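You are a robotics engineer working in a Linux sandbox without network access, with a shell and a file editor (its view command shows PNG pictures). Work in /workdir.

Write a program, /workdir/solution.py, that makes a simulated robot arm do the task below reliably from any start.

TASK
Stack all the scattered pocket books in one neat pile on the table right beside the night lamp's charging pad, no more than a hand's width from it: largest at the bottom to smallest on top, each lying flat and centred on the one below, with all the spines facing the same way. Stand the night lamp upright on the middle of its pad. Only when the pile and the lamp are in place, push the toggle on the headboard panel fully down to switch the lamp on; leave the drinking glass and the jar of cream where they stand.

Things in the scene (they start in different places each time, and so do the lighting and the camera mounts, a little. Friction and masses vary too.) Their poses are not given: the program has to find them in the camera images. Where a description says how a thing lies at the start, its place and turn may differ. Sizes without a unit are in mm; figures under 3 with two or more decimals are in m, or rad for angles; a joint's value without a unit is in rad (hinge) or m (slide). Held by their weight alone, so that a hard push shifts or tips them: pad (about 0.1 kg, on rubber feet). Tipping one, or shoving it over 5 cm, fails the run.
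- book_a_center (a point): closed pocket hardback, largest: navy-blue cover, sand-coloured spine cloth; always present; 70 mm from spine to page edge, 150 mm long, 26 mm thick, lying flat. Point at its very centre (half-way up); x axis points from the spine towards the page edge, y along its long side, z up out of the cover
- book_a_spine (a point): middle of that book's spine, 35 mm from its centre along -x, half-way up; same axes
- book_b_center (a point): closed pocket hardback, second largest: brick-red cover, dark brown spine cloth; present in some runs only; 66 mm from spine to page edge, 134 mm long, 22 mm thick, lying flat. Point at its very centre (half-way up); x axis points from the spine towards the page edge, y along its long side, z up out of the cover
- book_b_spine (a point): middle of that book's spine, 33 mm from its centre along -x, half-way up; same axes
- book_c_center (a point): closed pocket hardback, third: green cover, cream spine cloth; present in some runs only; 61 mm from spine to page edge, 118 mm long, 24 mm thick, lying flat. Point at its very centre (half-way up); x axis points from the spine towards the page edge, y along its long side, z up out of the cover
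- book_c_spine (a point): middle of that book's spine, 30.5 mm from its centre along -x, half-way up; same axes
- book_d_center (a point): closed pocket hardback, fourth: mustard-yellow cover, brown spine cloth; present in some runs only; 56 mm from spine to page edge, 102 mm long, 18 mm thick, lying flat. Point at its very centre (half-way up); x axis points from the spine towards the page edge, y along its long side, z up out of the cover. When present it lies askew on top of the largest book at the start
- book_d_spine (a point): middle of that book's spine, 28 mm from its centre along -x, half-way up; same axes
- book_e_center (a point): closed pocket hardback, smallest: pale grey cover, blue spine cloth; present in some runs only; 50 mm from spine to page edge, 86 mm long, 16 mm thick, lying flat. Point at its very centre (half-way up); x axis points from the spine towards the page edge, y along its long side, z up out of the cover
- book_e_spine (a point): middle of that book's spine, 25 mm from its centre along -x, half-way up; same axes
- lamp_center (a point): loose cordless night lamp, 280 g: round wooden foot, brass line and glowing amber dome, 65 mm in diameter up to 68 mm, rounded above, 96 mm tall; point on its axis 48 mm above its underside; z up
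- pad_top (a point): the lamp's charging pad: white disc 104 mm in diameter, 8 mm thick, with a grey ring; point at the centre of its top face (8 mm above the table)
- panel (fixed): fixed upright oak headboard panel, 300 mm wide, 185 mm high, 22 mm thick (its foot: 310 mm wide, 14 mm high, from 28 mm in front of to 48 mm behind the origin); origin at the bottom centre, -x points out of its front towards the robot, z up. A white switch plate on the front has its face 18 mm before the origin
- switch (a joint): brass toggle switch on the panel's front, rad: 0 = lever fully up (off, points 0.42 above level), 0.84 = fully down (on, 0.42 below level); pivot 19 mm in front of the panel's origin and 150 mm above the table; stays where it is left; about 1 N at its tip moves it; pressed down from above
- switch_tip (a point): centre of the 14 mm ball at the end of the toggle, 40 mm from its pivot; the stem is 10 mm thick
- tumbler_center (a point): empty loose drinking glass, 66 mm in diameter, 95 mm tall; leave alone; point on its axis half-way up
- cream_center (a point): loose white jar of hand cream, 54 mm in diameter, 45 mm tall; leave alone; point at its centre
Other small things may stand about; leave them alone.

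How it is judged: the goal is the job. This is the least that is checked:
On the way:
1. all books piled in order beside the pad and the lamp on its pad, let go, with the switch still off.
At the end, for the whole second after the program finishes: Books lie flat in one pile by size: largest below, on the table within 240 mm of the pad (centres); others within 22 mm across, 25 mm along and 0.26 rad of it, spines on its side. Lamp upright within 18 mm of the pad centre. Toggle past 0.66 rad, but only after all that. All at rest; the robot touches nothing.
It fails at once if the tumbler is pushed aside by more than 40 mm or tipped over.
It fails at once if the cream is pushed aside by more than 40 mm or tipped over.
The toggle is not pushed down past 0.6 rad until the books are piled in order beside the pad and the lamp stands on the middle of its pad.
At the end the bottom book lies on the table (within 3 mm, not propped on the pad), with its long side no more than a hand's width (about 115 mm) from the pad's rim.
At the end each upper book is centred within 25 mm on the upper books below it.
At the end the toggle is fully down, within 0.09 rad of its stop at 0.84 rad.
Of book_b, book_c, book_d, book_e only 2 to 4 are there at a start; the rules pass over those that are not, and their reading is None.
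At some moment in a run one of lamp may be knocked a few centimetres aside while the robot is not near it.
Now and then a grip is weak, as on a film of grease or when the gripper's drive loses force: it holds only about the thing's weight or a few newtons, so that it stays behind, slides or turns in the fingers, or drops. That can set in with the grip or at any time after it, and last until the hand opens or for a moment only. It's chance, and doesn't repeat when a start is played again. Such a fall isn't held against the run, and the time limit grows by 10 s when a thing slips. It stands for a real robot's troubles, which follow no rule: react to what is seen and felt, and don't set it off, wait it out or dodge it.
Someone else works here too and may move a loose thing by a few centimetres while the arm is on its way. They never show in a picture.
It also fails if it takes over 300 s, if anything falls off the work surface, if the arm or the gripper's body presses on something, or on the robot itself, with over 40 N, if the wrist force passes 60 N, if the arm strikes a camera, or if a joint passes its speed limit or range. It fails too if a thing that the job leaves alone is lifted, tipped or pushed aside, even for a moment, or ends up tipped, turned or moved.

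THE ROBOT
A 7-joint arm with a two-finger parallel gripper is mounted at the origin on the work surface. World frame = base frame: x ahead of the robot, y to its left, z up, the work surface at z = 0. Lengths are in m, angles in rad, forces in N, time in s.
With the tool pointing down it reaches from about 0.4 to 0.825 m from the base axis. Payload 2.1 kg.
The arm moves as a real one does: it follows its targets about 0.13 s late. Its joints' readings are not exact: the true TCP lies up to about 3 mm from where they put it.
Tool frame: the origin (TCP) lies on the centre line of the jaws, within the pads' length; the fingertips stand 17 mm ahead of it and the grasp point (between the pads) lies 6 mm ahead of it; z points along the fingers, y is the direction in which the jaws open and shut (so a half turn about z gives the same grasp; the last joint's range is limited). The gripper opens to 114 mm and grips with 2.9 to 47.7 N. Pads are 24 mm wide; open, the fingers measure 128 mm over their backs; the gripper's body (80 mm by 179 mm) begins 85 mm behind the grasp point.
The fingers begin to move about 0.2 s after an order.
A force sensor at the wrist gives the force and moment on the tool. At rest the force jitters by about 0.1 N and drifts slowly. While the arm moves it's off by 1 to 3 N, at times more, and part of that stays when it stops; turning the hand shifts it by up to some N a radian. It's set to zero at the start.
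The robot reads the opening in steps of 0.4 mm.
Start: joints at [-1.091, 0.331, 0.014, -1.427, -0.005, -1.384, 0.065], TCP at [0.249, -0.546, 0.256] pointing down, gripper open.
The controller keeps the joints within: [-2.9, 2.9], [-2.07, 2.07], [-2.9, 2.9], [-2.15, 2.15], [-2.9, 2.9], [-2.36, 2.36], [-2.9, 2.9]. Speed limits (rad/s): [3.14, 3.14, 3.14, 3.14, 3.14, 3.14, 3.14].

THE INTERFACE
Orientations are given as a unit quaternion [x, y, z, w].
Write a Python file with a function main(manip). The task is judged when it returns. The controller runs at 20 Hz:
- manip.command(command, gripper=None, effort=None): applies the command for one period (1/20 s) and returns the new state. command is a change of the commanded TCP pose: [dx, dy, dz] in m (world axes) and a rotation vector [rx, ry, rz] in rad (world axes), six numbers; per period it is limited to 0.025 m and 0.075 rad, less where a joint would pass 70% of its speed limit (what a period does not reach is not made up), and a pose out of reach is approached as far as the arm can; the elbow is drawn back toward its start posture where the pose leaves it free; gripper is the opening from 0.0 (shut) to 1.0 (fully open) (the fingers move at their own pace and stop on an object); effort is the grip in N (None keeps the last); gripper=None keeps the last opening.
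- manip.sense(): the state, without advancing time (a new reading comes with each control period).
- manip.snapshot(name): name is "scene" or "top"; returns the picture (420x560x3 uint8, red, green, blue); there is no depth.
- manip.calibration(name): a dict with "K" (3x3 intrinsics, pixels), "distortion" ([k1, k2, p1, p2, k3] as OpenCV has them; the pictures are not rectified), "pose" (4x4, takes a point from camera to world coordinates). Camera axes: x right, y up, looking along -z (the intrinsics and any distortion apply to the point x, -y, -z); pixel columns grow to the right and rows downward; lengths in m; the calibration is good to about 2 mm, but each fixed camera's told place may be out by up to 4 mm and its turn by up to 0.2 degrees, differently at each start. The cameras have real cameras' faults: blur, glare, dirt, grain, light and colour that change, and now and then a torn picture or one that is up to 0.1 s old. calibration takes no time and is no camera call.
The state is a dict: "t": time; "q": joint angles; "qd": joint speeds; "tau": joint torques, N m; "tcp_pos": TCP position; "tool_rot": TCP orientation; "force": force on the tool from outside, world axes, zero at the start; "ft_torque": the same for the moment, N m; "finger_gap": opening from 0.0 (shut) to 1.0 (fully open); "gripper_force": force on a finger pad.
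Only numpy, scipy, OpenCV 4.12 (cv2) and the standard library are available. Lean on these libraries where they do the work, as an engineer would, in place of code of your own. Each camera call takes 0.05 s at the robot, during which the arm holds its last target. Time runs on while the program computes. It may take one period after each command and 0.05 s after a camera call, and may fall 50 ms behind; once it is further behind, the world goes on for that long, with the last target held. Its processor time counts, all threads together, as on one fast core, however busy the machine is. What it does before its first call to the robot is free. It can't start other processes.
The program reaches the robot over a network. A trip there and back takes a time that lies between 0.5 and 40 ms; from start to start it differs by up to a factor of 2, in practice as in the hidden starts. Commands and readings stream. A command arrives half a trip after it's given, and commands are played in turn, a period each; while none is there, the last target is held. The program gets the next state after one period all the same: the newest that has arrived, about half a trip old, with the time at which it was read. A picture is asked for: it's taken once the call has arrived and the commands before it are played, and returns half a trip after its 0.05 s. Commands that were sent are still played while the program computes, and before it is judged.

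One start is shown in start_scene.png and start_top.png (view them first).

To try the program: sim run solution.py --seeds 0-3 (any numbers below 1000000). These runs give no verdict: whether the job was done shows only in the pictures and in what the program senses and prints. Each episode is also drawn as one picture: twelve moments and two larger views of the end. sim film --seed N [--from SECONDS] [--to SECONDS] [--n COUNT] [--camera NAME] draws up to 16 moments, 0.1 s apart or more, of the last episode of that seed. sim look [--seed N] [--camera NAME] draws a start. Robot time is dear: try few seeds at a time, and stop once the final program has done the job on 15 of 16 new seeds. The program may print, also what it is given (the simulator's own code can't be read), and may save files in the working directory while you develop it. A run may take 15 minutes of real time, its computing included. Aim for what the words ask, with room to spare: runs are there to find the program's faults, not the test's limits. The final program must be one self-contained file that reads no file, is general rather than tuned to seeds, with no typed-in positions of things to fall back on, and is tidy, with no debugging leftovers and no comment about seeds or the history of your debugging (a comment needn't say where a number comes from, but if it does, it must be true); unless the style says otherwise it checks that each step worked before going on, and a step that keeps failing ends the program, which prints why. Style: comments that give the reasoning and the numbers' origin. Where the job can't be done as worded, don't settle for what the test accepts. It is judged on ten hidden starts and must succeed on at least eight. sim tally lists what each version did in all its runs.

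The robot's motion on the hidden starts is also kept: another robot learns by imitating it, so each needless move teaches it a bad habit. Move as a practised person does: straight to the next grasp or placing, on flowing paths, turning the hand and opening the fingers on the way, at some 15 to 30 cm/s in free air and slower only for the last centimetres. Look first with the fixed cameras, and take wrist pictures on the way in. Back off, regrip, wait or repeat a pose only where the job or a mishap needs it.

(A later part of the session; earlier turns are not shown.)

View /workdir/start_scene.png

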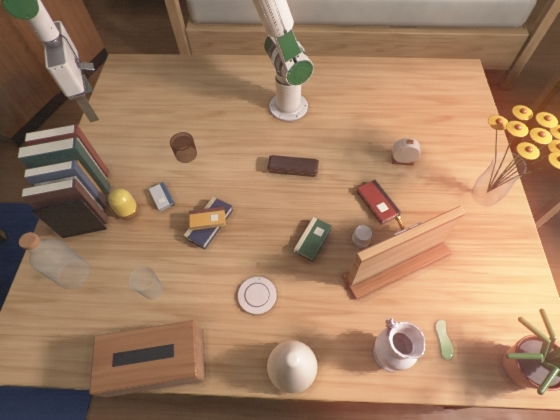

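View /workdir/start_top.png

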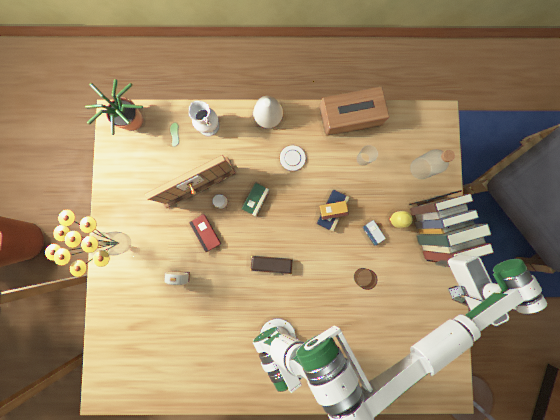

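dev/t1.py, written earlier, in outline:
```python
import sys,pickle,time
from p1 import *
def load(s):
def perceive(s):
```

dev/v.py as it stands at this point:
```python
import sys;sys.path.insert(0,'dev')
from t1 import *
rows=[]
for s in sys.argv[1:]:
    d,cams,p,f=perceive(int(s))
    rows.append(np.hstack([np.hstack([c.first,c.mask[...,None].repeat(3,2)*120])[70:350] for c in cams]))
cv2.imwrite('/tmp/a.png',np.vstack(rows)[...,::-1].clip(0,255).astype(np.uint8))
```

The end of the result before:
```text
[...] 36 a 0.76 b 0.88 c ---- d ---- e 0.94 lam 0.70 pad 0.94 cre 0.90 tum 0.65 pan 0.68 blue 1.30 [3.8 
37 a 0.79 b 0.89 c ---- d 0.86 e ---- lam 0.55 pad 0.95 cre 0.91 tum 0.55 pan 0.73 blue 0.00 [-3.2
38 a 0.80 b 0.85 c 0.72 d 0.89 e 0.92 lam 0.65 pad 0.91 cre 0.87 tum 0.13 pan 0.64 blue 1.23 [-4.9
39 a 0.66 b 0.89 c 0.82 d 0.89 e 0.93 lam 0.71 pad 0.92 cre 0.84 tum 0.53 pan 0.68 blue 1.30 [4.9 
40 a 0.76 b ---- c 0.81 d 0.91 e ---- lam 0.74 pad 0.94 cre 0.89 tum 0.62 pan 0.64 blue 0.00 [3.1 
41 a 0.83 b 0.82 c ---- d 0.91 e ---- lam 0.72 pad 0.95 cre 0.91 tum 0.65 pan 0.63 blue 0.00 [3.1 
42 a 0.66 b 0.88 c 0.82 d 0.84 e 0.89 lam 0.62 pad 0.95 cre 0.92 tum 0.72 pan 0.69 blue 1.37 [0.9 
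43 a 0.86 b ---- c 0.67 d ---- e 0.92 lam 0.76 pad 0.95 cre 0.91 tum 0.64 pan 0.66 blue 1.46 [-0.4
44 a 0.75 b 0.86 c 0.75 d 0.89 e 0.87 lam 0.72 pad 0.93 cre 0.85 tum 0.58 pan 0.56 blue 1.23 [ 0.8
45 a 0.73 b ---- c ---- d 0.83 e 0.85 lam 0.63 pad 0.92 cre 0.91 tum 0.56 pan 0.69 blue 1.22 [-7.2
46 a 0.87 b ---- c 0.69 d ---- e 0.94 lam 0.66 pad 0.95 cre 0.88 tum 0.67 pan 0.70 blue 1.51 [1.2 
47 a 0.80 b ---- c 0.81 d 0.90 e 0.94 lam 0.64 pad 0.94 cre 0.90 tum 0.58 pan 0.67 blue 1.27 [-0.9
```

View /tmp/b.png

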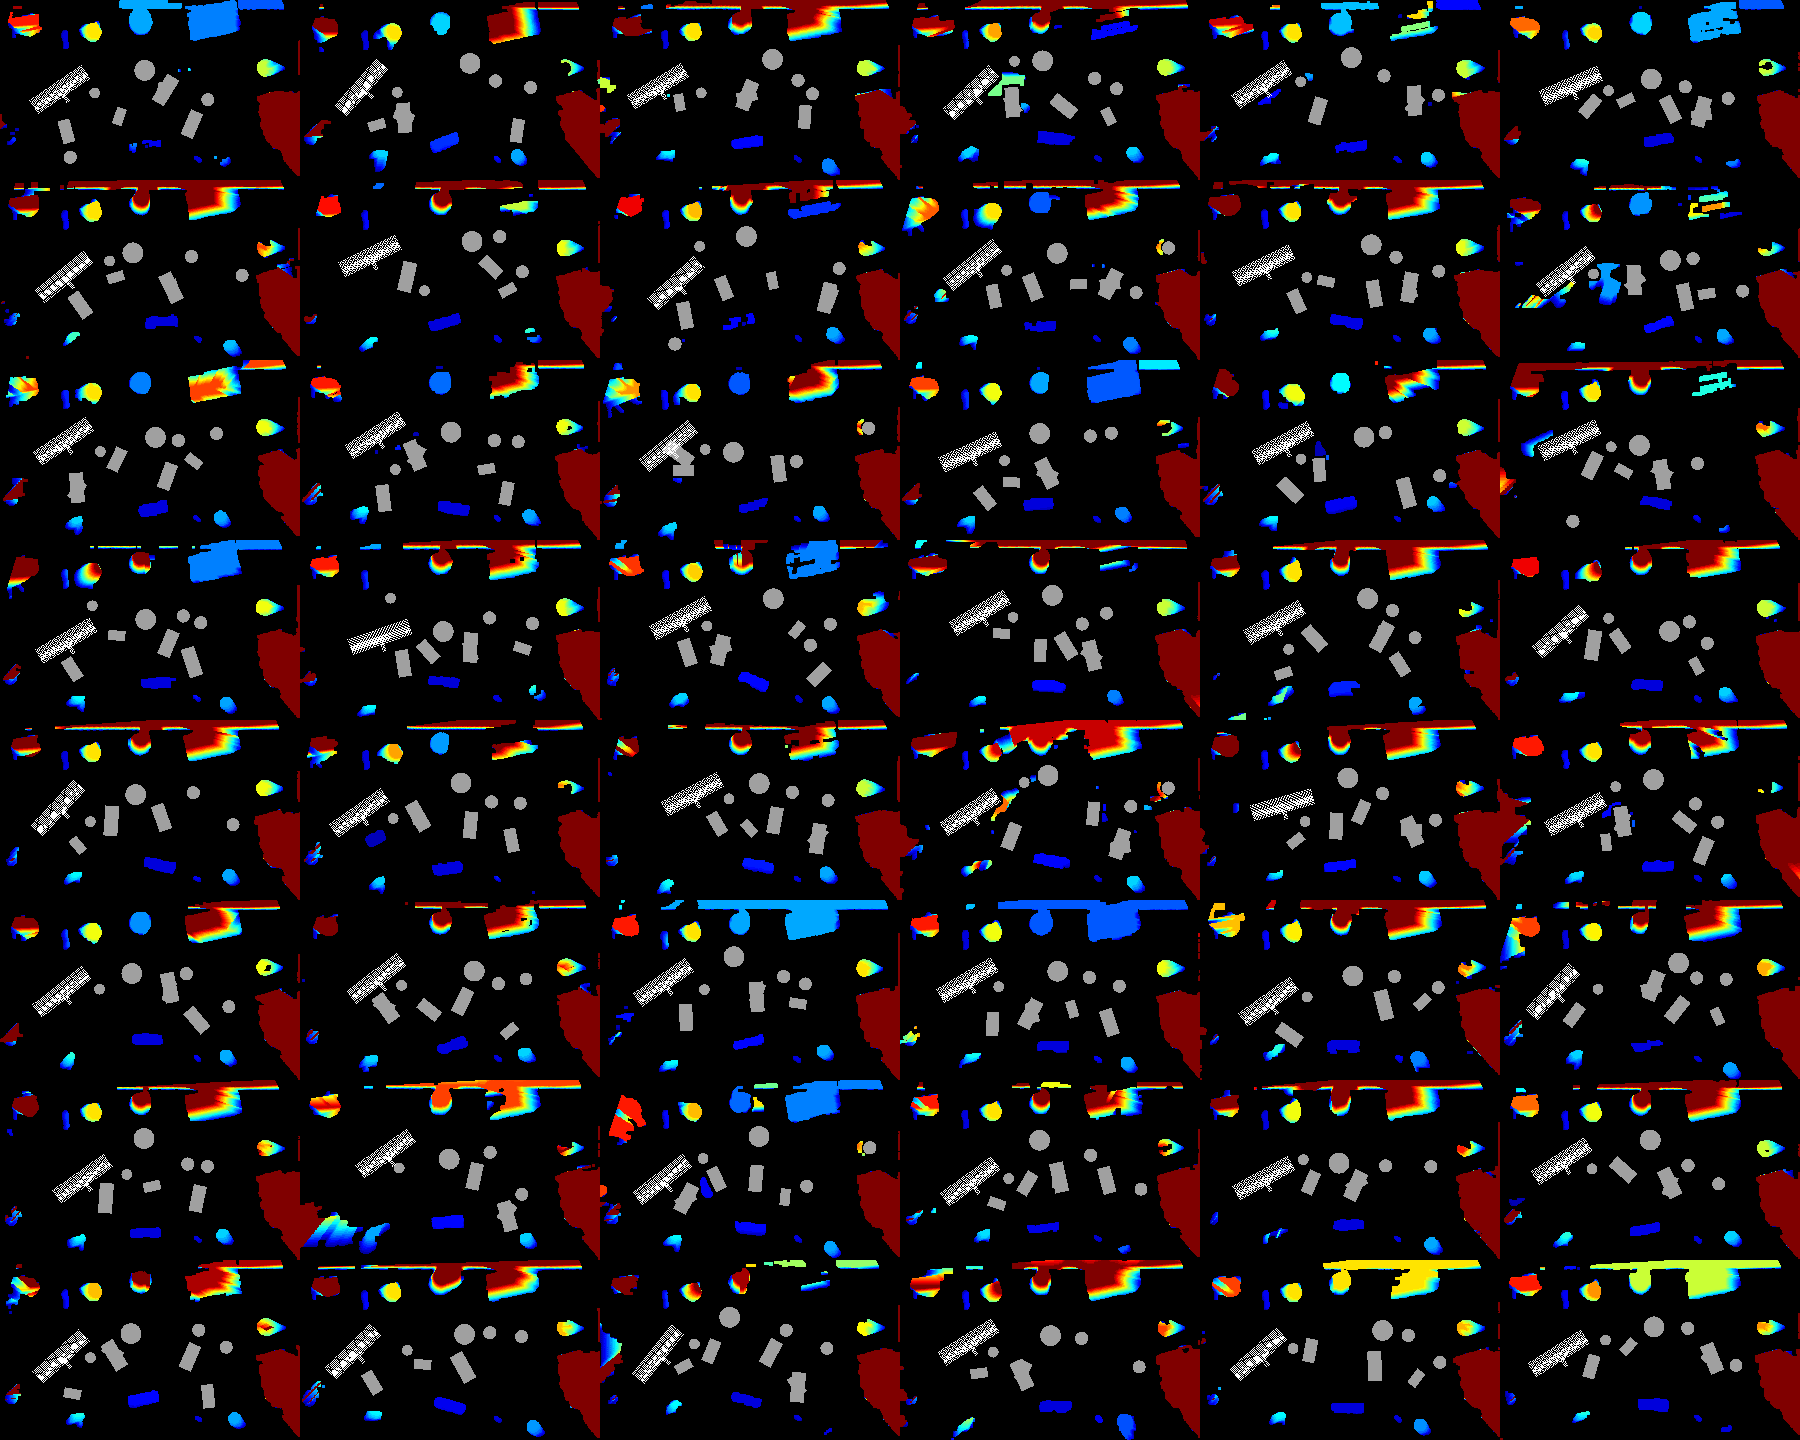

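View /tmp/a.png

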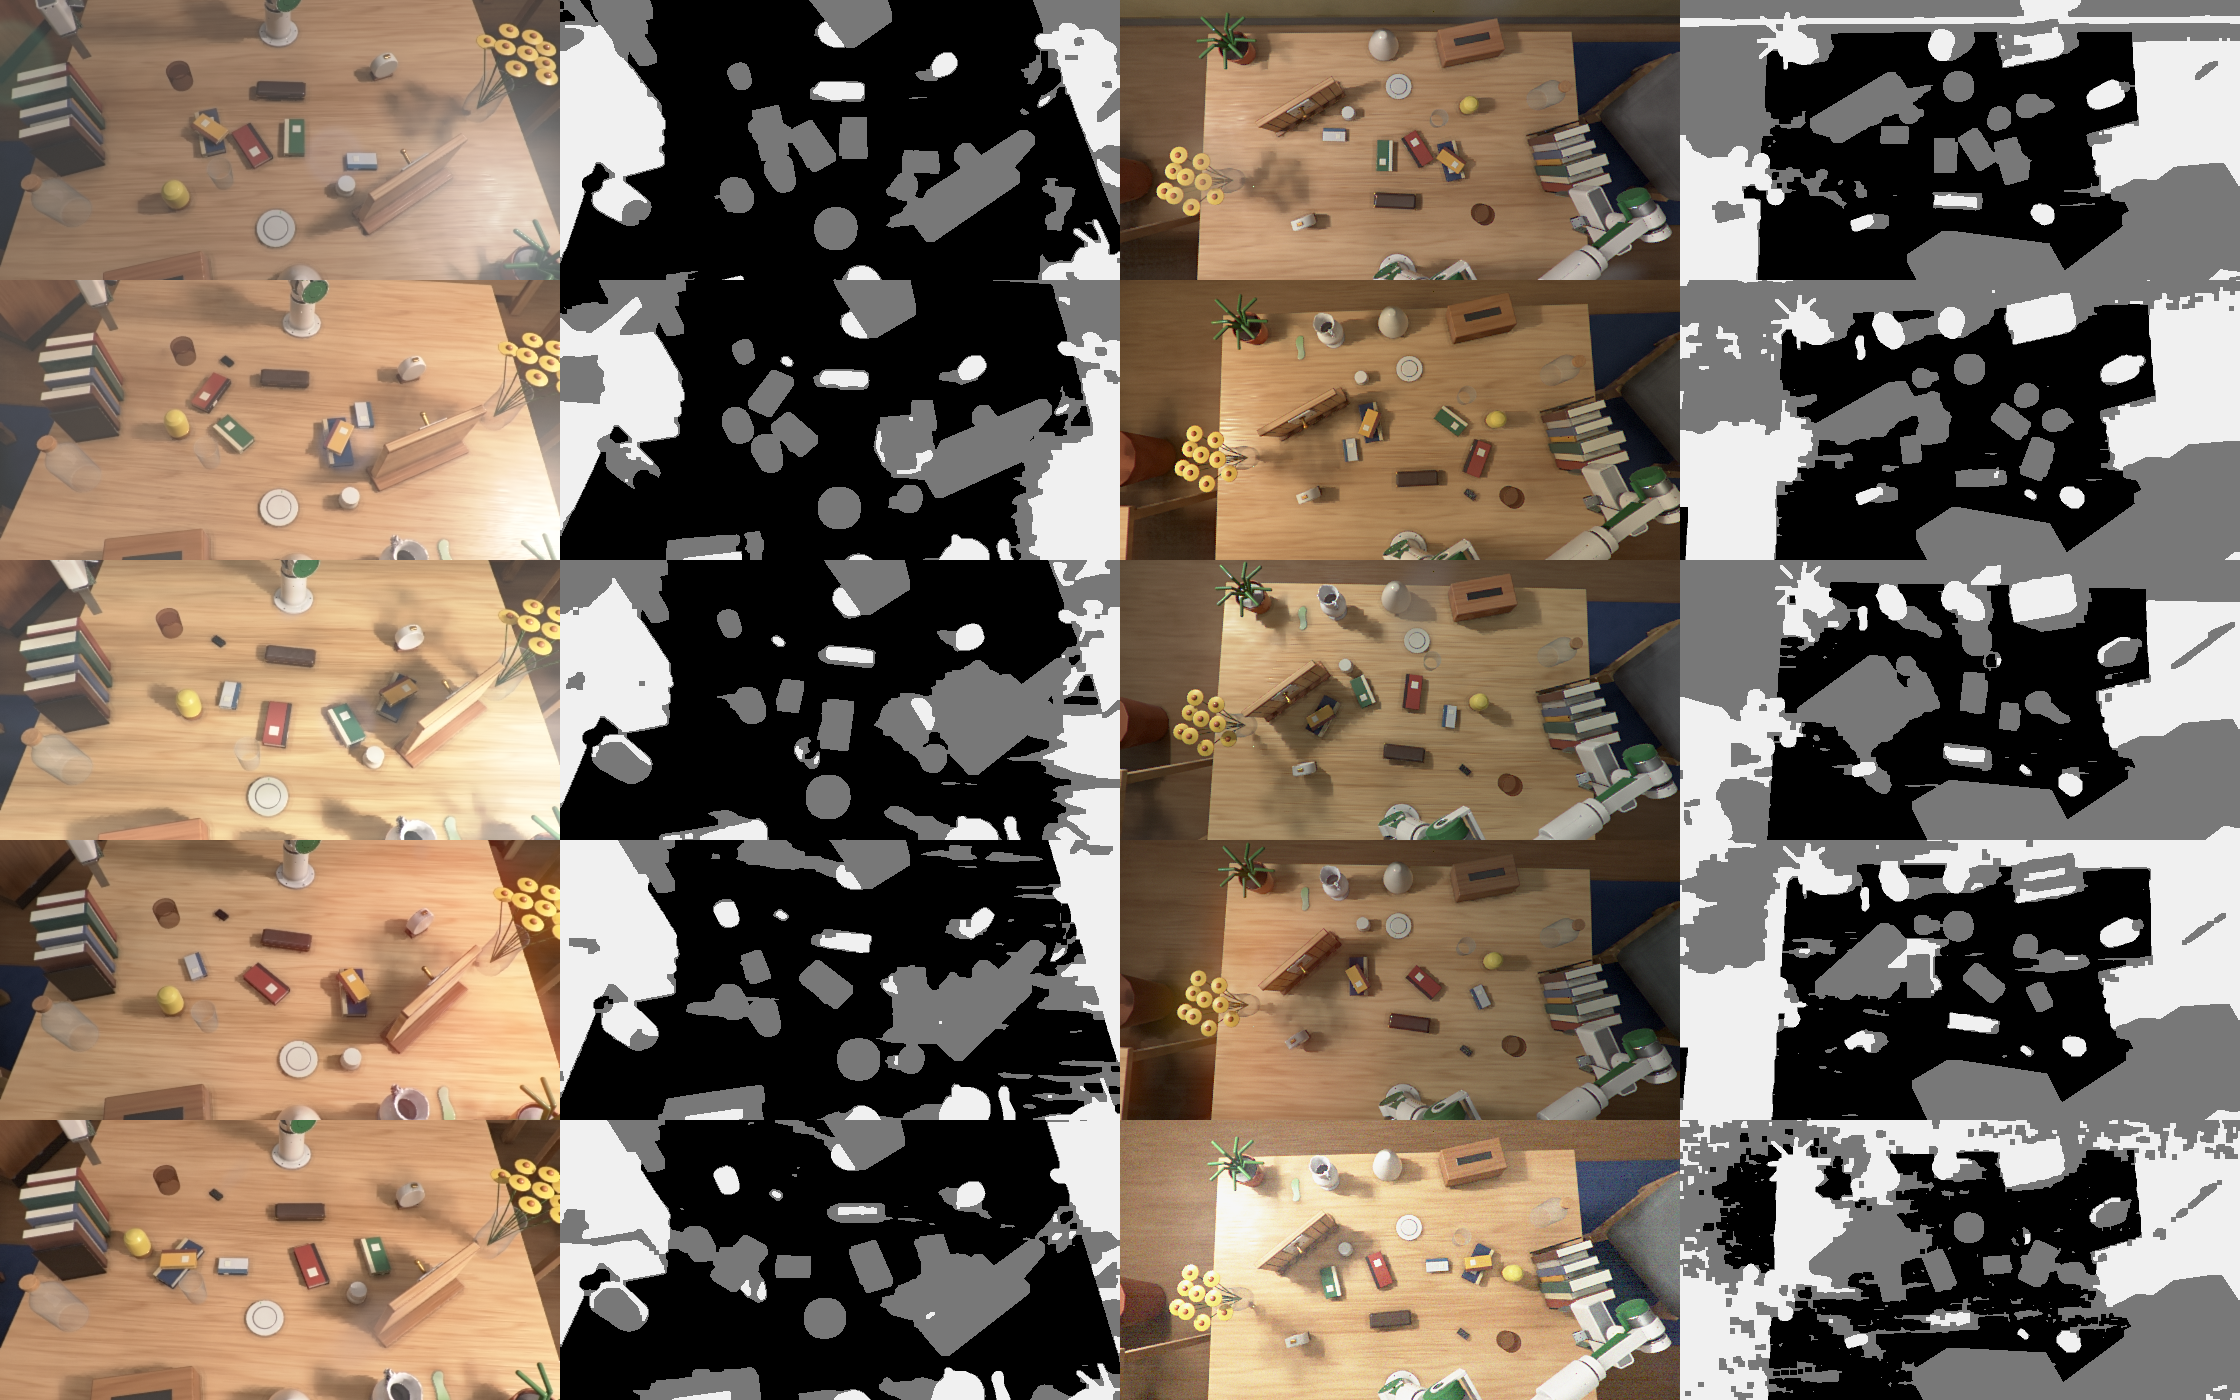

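```bash
cd /workdir; export OMP_NUM_THREADS=1; cat > dev/v2.py <<'E'
import sys;sys.path.insert(0,'dev')
from t1 import *
rows=[]
for s,n in((0,'tumbler'),(8,'tumbler'),(9,'tumbler'),(14,'tumbler'),(27,'tumbler'),(38,'tumbler'),(11,'book_c'),(25,'book_e'),(14,'book_a')):
    d,cams,p,f=perceive(s); t=make_things()[n]; o=[x for x in f if x.name!=n]; z=.057 if n=='tumbler' else t.top
    r=[]
    for c in cams: r+=[c.plan_view(c.first,z),likeness(c,t,o,z)[0][...,None].repeat(3,2)*255]
    for q in candidates(cams,t,o,(GRID_RADIUS>.36)&(GRID_RADIUS<.9),5):
        print(np.round(q,2),round(fit(cams,t.at(q),o,(2.5,1.2)).quality,2),end='; ')
    print()
    rows.append(np.hstack([x[::-1,::-1][15:150,25:275] for x in r]))
cv2.imwrite('/tmp/a.png',cv2.resize(np.vstack(rows)[...,::-1].clip(0,255).astype(np.uint8),None,fx=1.6,fy=1.6))
E
python3 dev/v2.py | grep -v pan
```

View /tmp/a.png

```text
[ 0.24 -0.71  0.  ] 0.01; [ 0.65 -0.17  0.  ] 0.51; [0.85 0.26 0.  ] -0.01; [ 0.66 -0.54  0.  ] 0.12; [ 0.88 -0.15  0.  ] 0.02; 
[ 0.24 -0.7   0.  ] 0.03; [0.85 0.26 0.  ] -0.02; [0.19 0.37 0.  ] 0.19; [ 0.65 -0.55  0.  ] 0.1; [0.46 0.67 0.  ] 0.06; 
[ 0.25 -0.69  0.  ] 0.0; [ 0.26 -0.72  0.  ] 0.01; [0.87 0.02 0.  ] 0.1; [ 0.65 -0.62  0.  ] 0.16; [ 0.58 -0.24  0.  ] 0.38; 
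[ 0.26 -0.72  0.  ] -0.01; [0.83 0.27 0.  ] -0.02; [ 0.25 -0.69  0.  ] -0.0; [ 0.65 -0.62  0.  ] 0.19; [0.86 0.02 0.  ] 0.05; 
[ 0.66 -0.54  0.  ] 0.12; [0.25 0.68 0.  ] 0.08; [ 0.89 -0.12  0.  ] -0.02; [ 0.64 -0.58  0.  ] 0.04; [ 0.33 -0.68  0.  ] -0.01; 
[ 0.26 -0.68  0.  ] 0.06; [0.84 0.26 0.  ] 0.01; [ 0.65 -0.54  0.  ] 0.14; [ 0.68 -0.54  0.  ] 0.11; [ 0.65 -0.62  0.  ] 0.16; 
[ 0.26 -0.7   0.26] 0.04; [ 0.26 -0.7   3.4 ] 0.08; [ 0.27 -0.67  2.36] 0.03; [ 0.27 -0.67  5.5 ] -0.05; [ 0.26 -0.73  0.26] 0.07; [ 0.26 -0.73  3.4 ] 0.09; [ 0.23 -0.71  1.31] 0.07; [ 0.23 -0.71  4.45] 0.01; [0.45 0.22 1.31] 0.77; [0.45 0.22 4.45] 0.33; 
[0.18 0.36 0.52] 0.47; [0.18 0.36 3.67] 0.32; [0.41 0.37 0.52] 0.93; [0.41 0.37 3.67] 0.7; [0.89 0.06 0.52] 0.21; [0.89 0.06 3.67] 0.14; [0.86 0.06 2.62] 0.13; [0.86 0.06 5.76] 0.16; [ 0.33 -0.71  0.52] -0.05; [ 0.33 -0.71  3.67] 0.14; 
[0.51 0.31 0.  ] 0.14; [0.51 0.31 3.14] 0.19; [0.51 0.28 0.  ] 0.26; [0.51 0.28 3.14] 0.22; [0.46 0.33 1.31] 0.69; [0.46 0.33 4.45] 0.51; [0.51 0.34 0.  ] 0.31; [0.51 0.34 3.14] 0.18; [0.48 0.3  2.09] 0.38; [0.48 0.3  5.24] 0.26;
```

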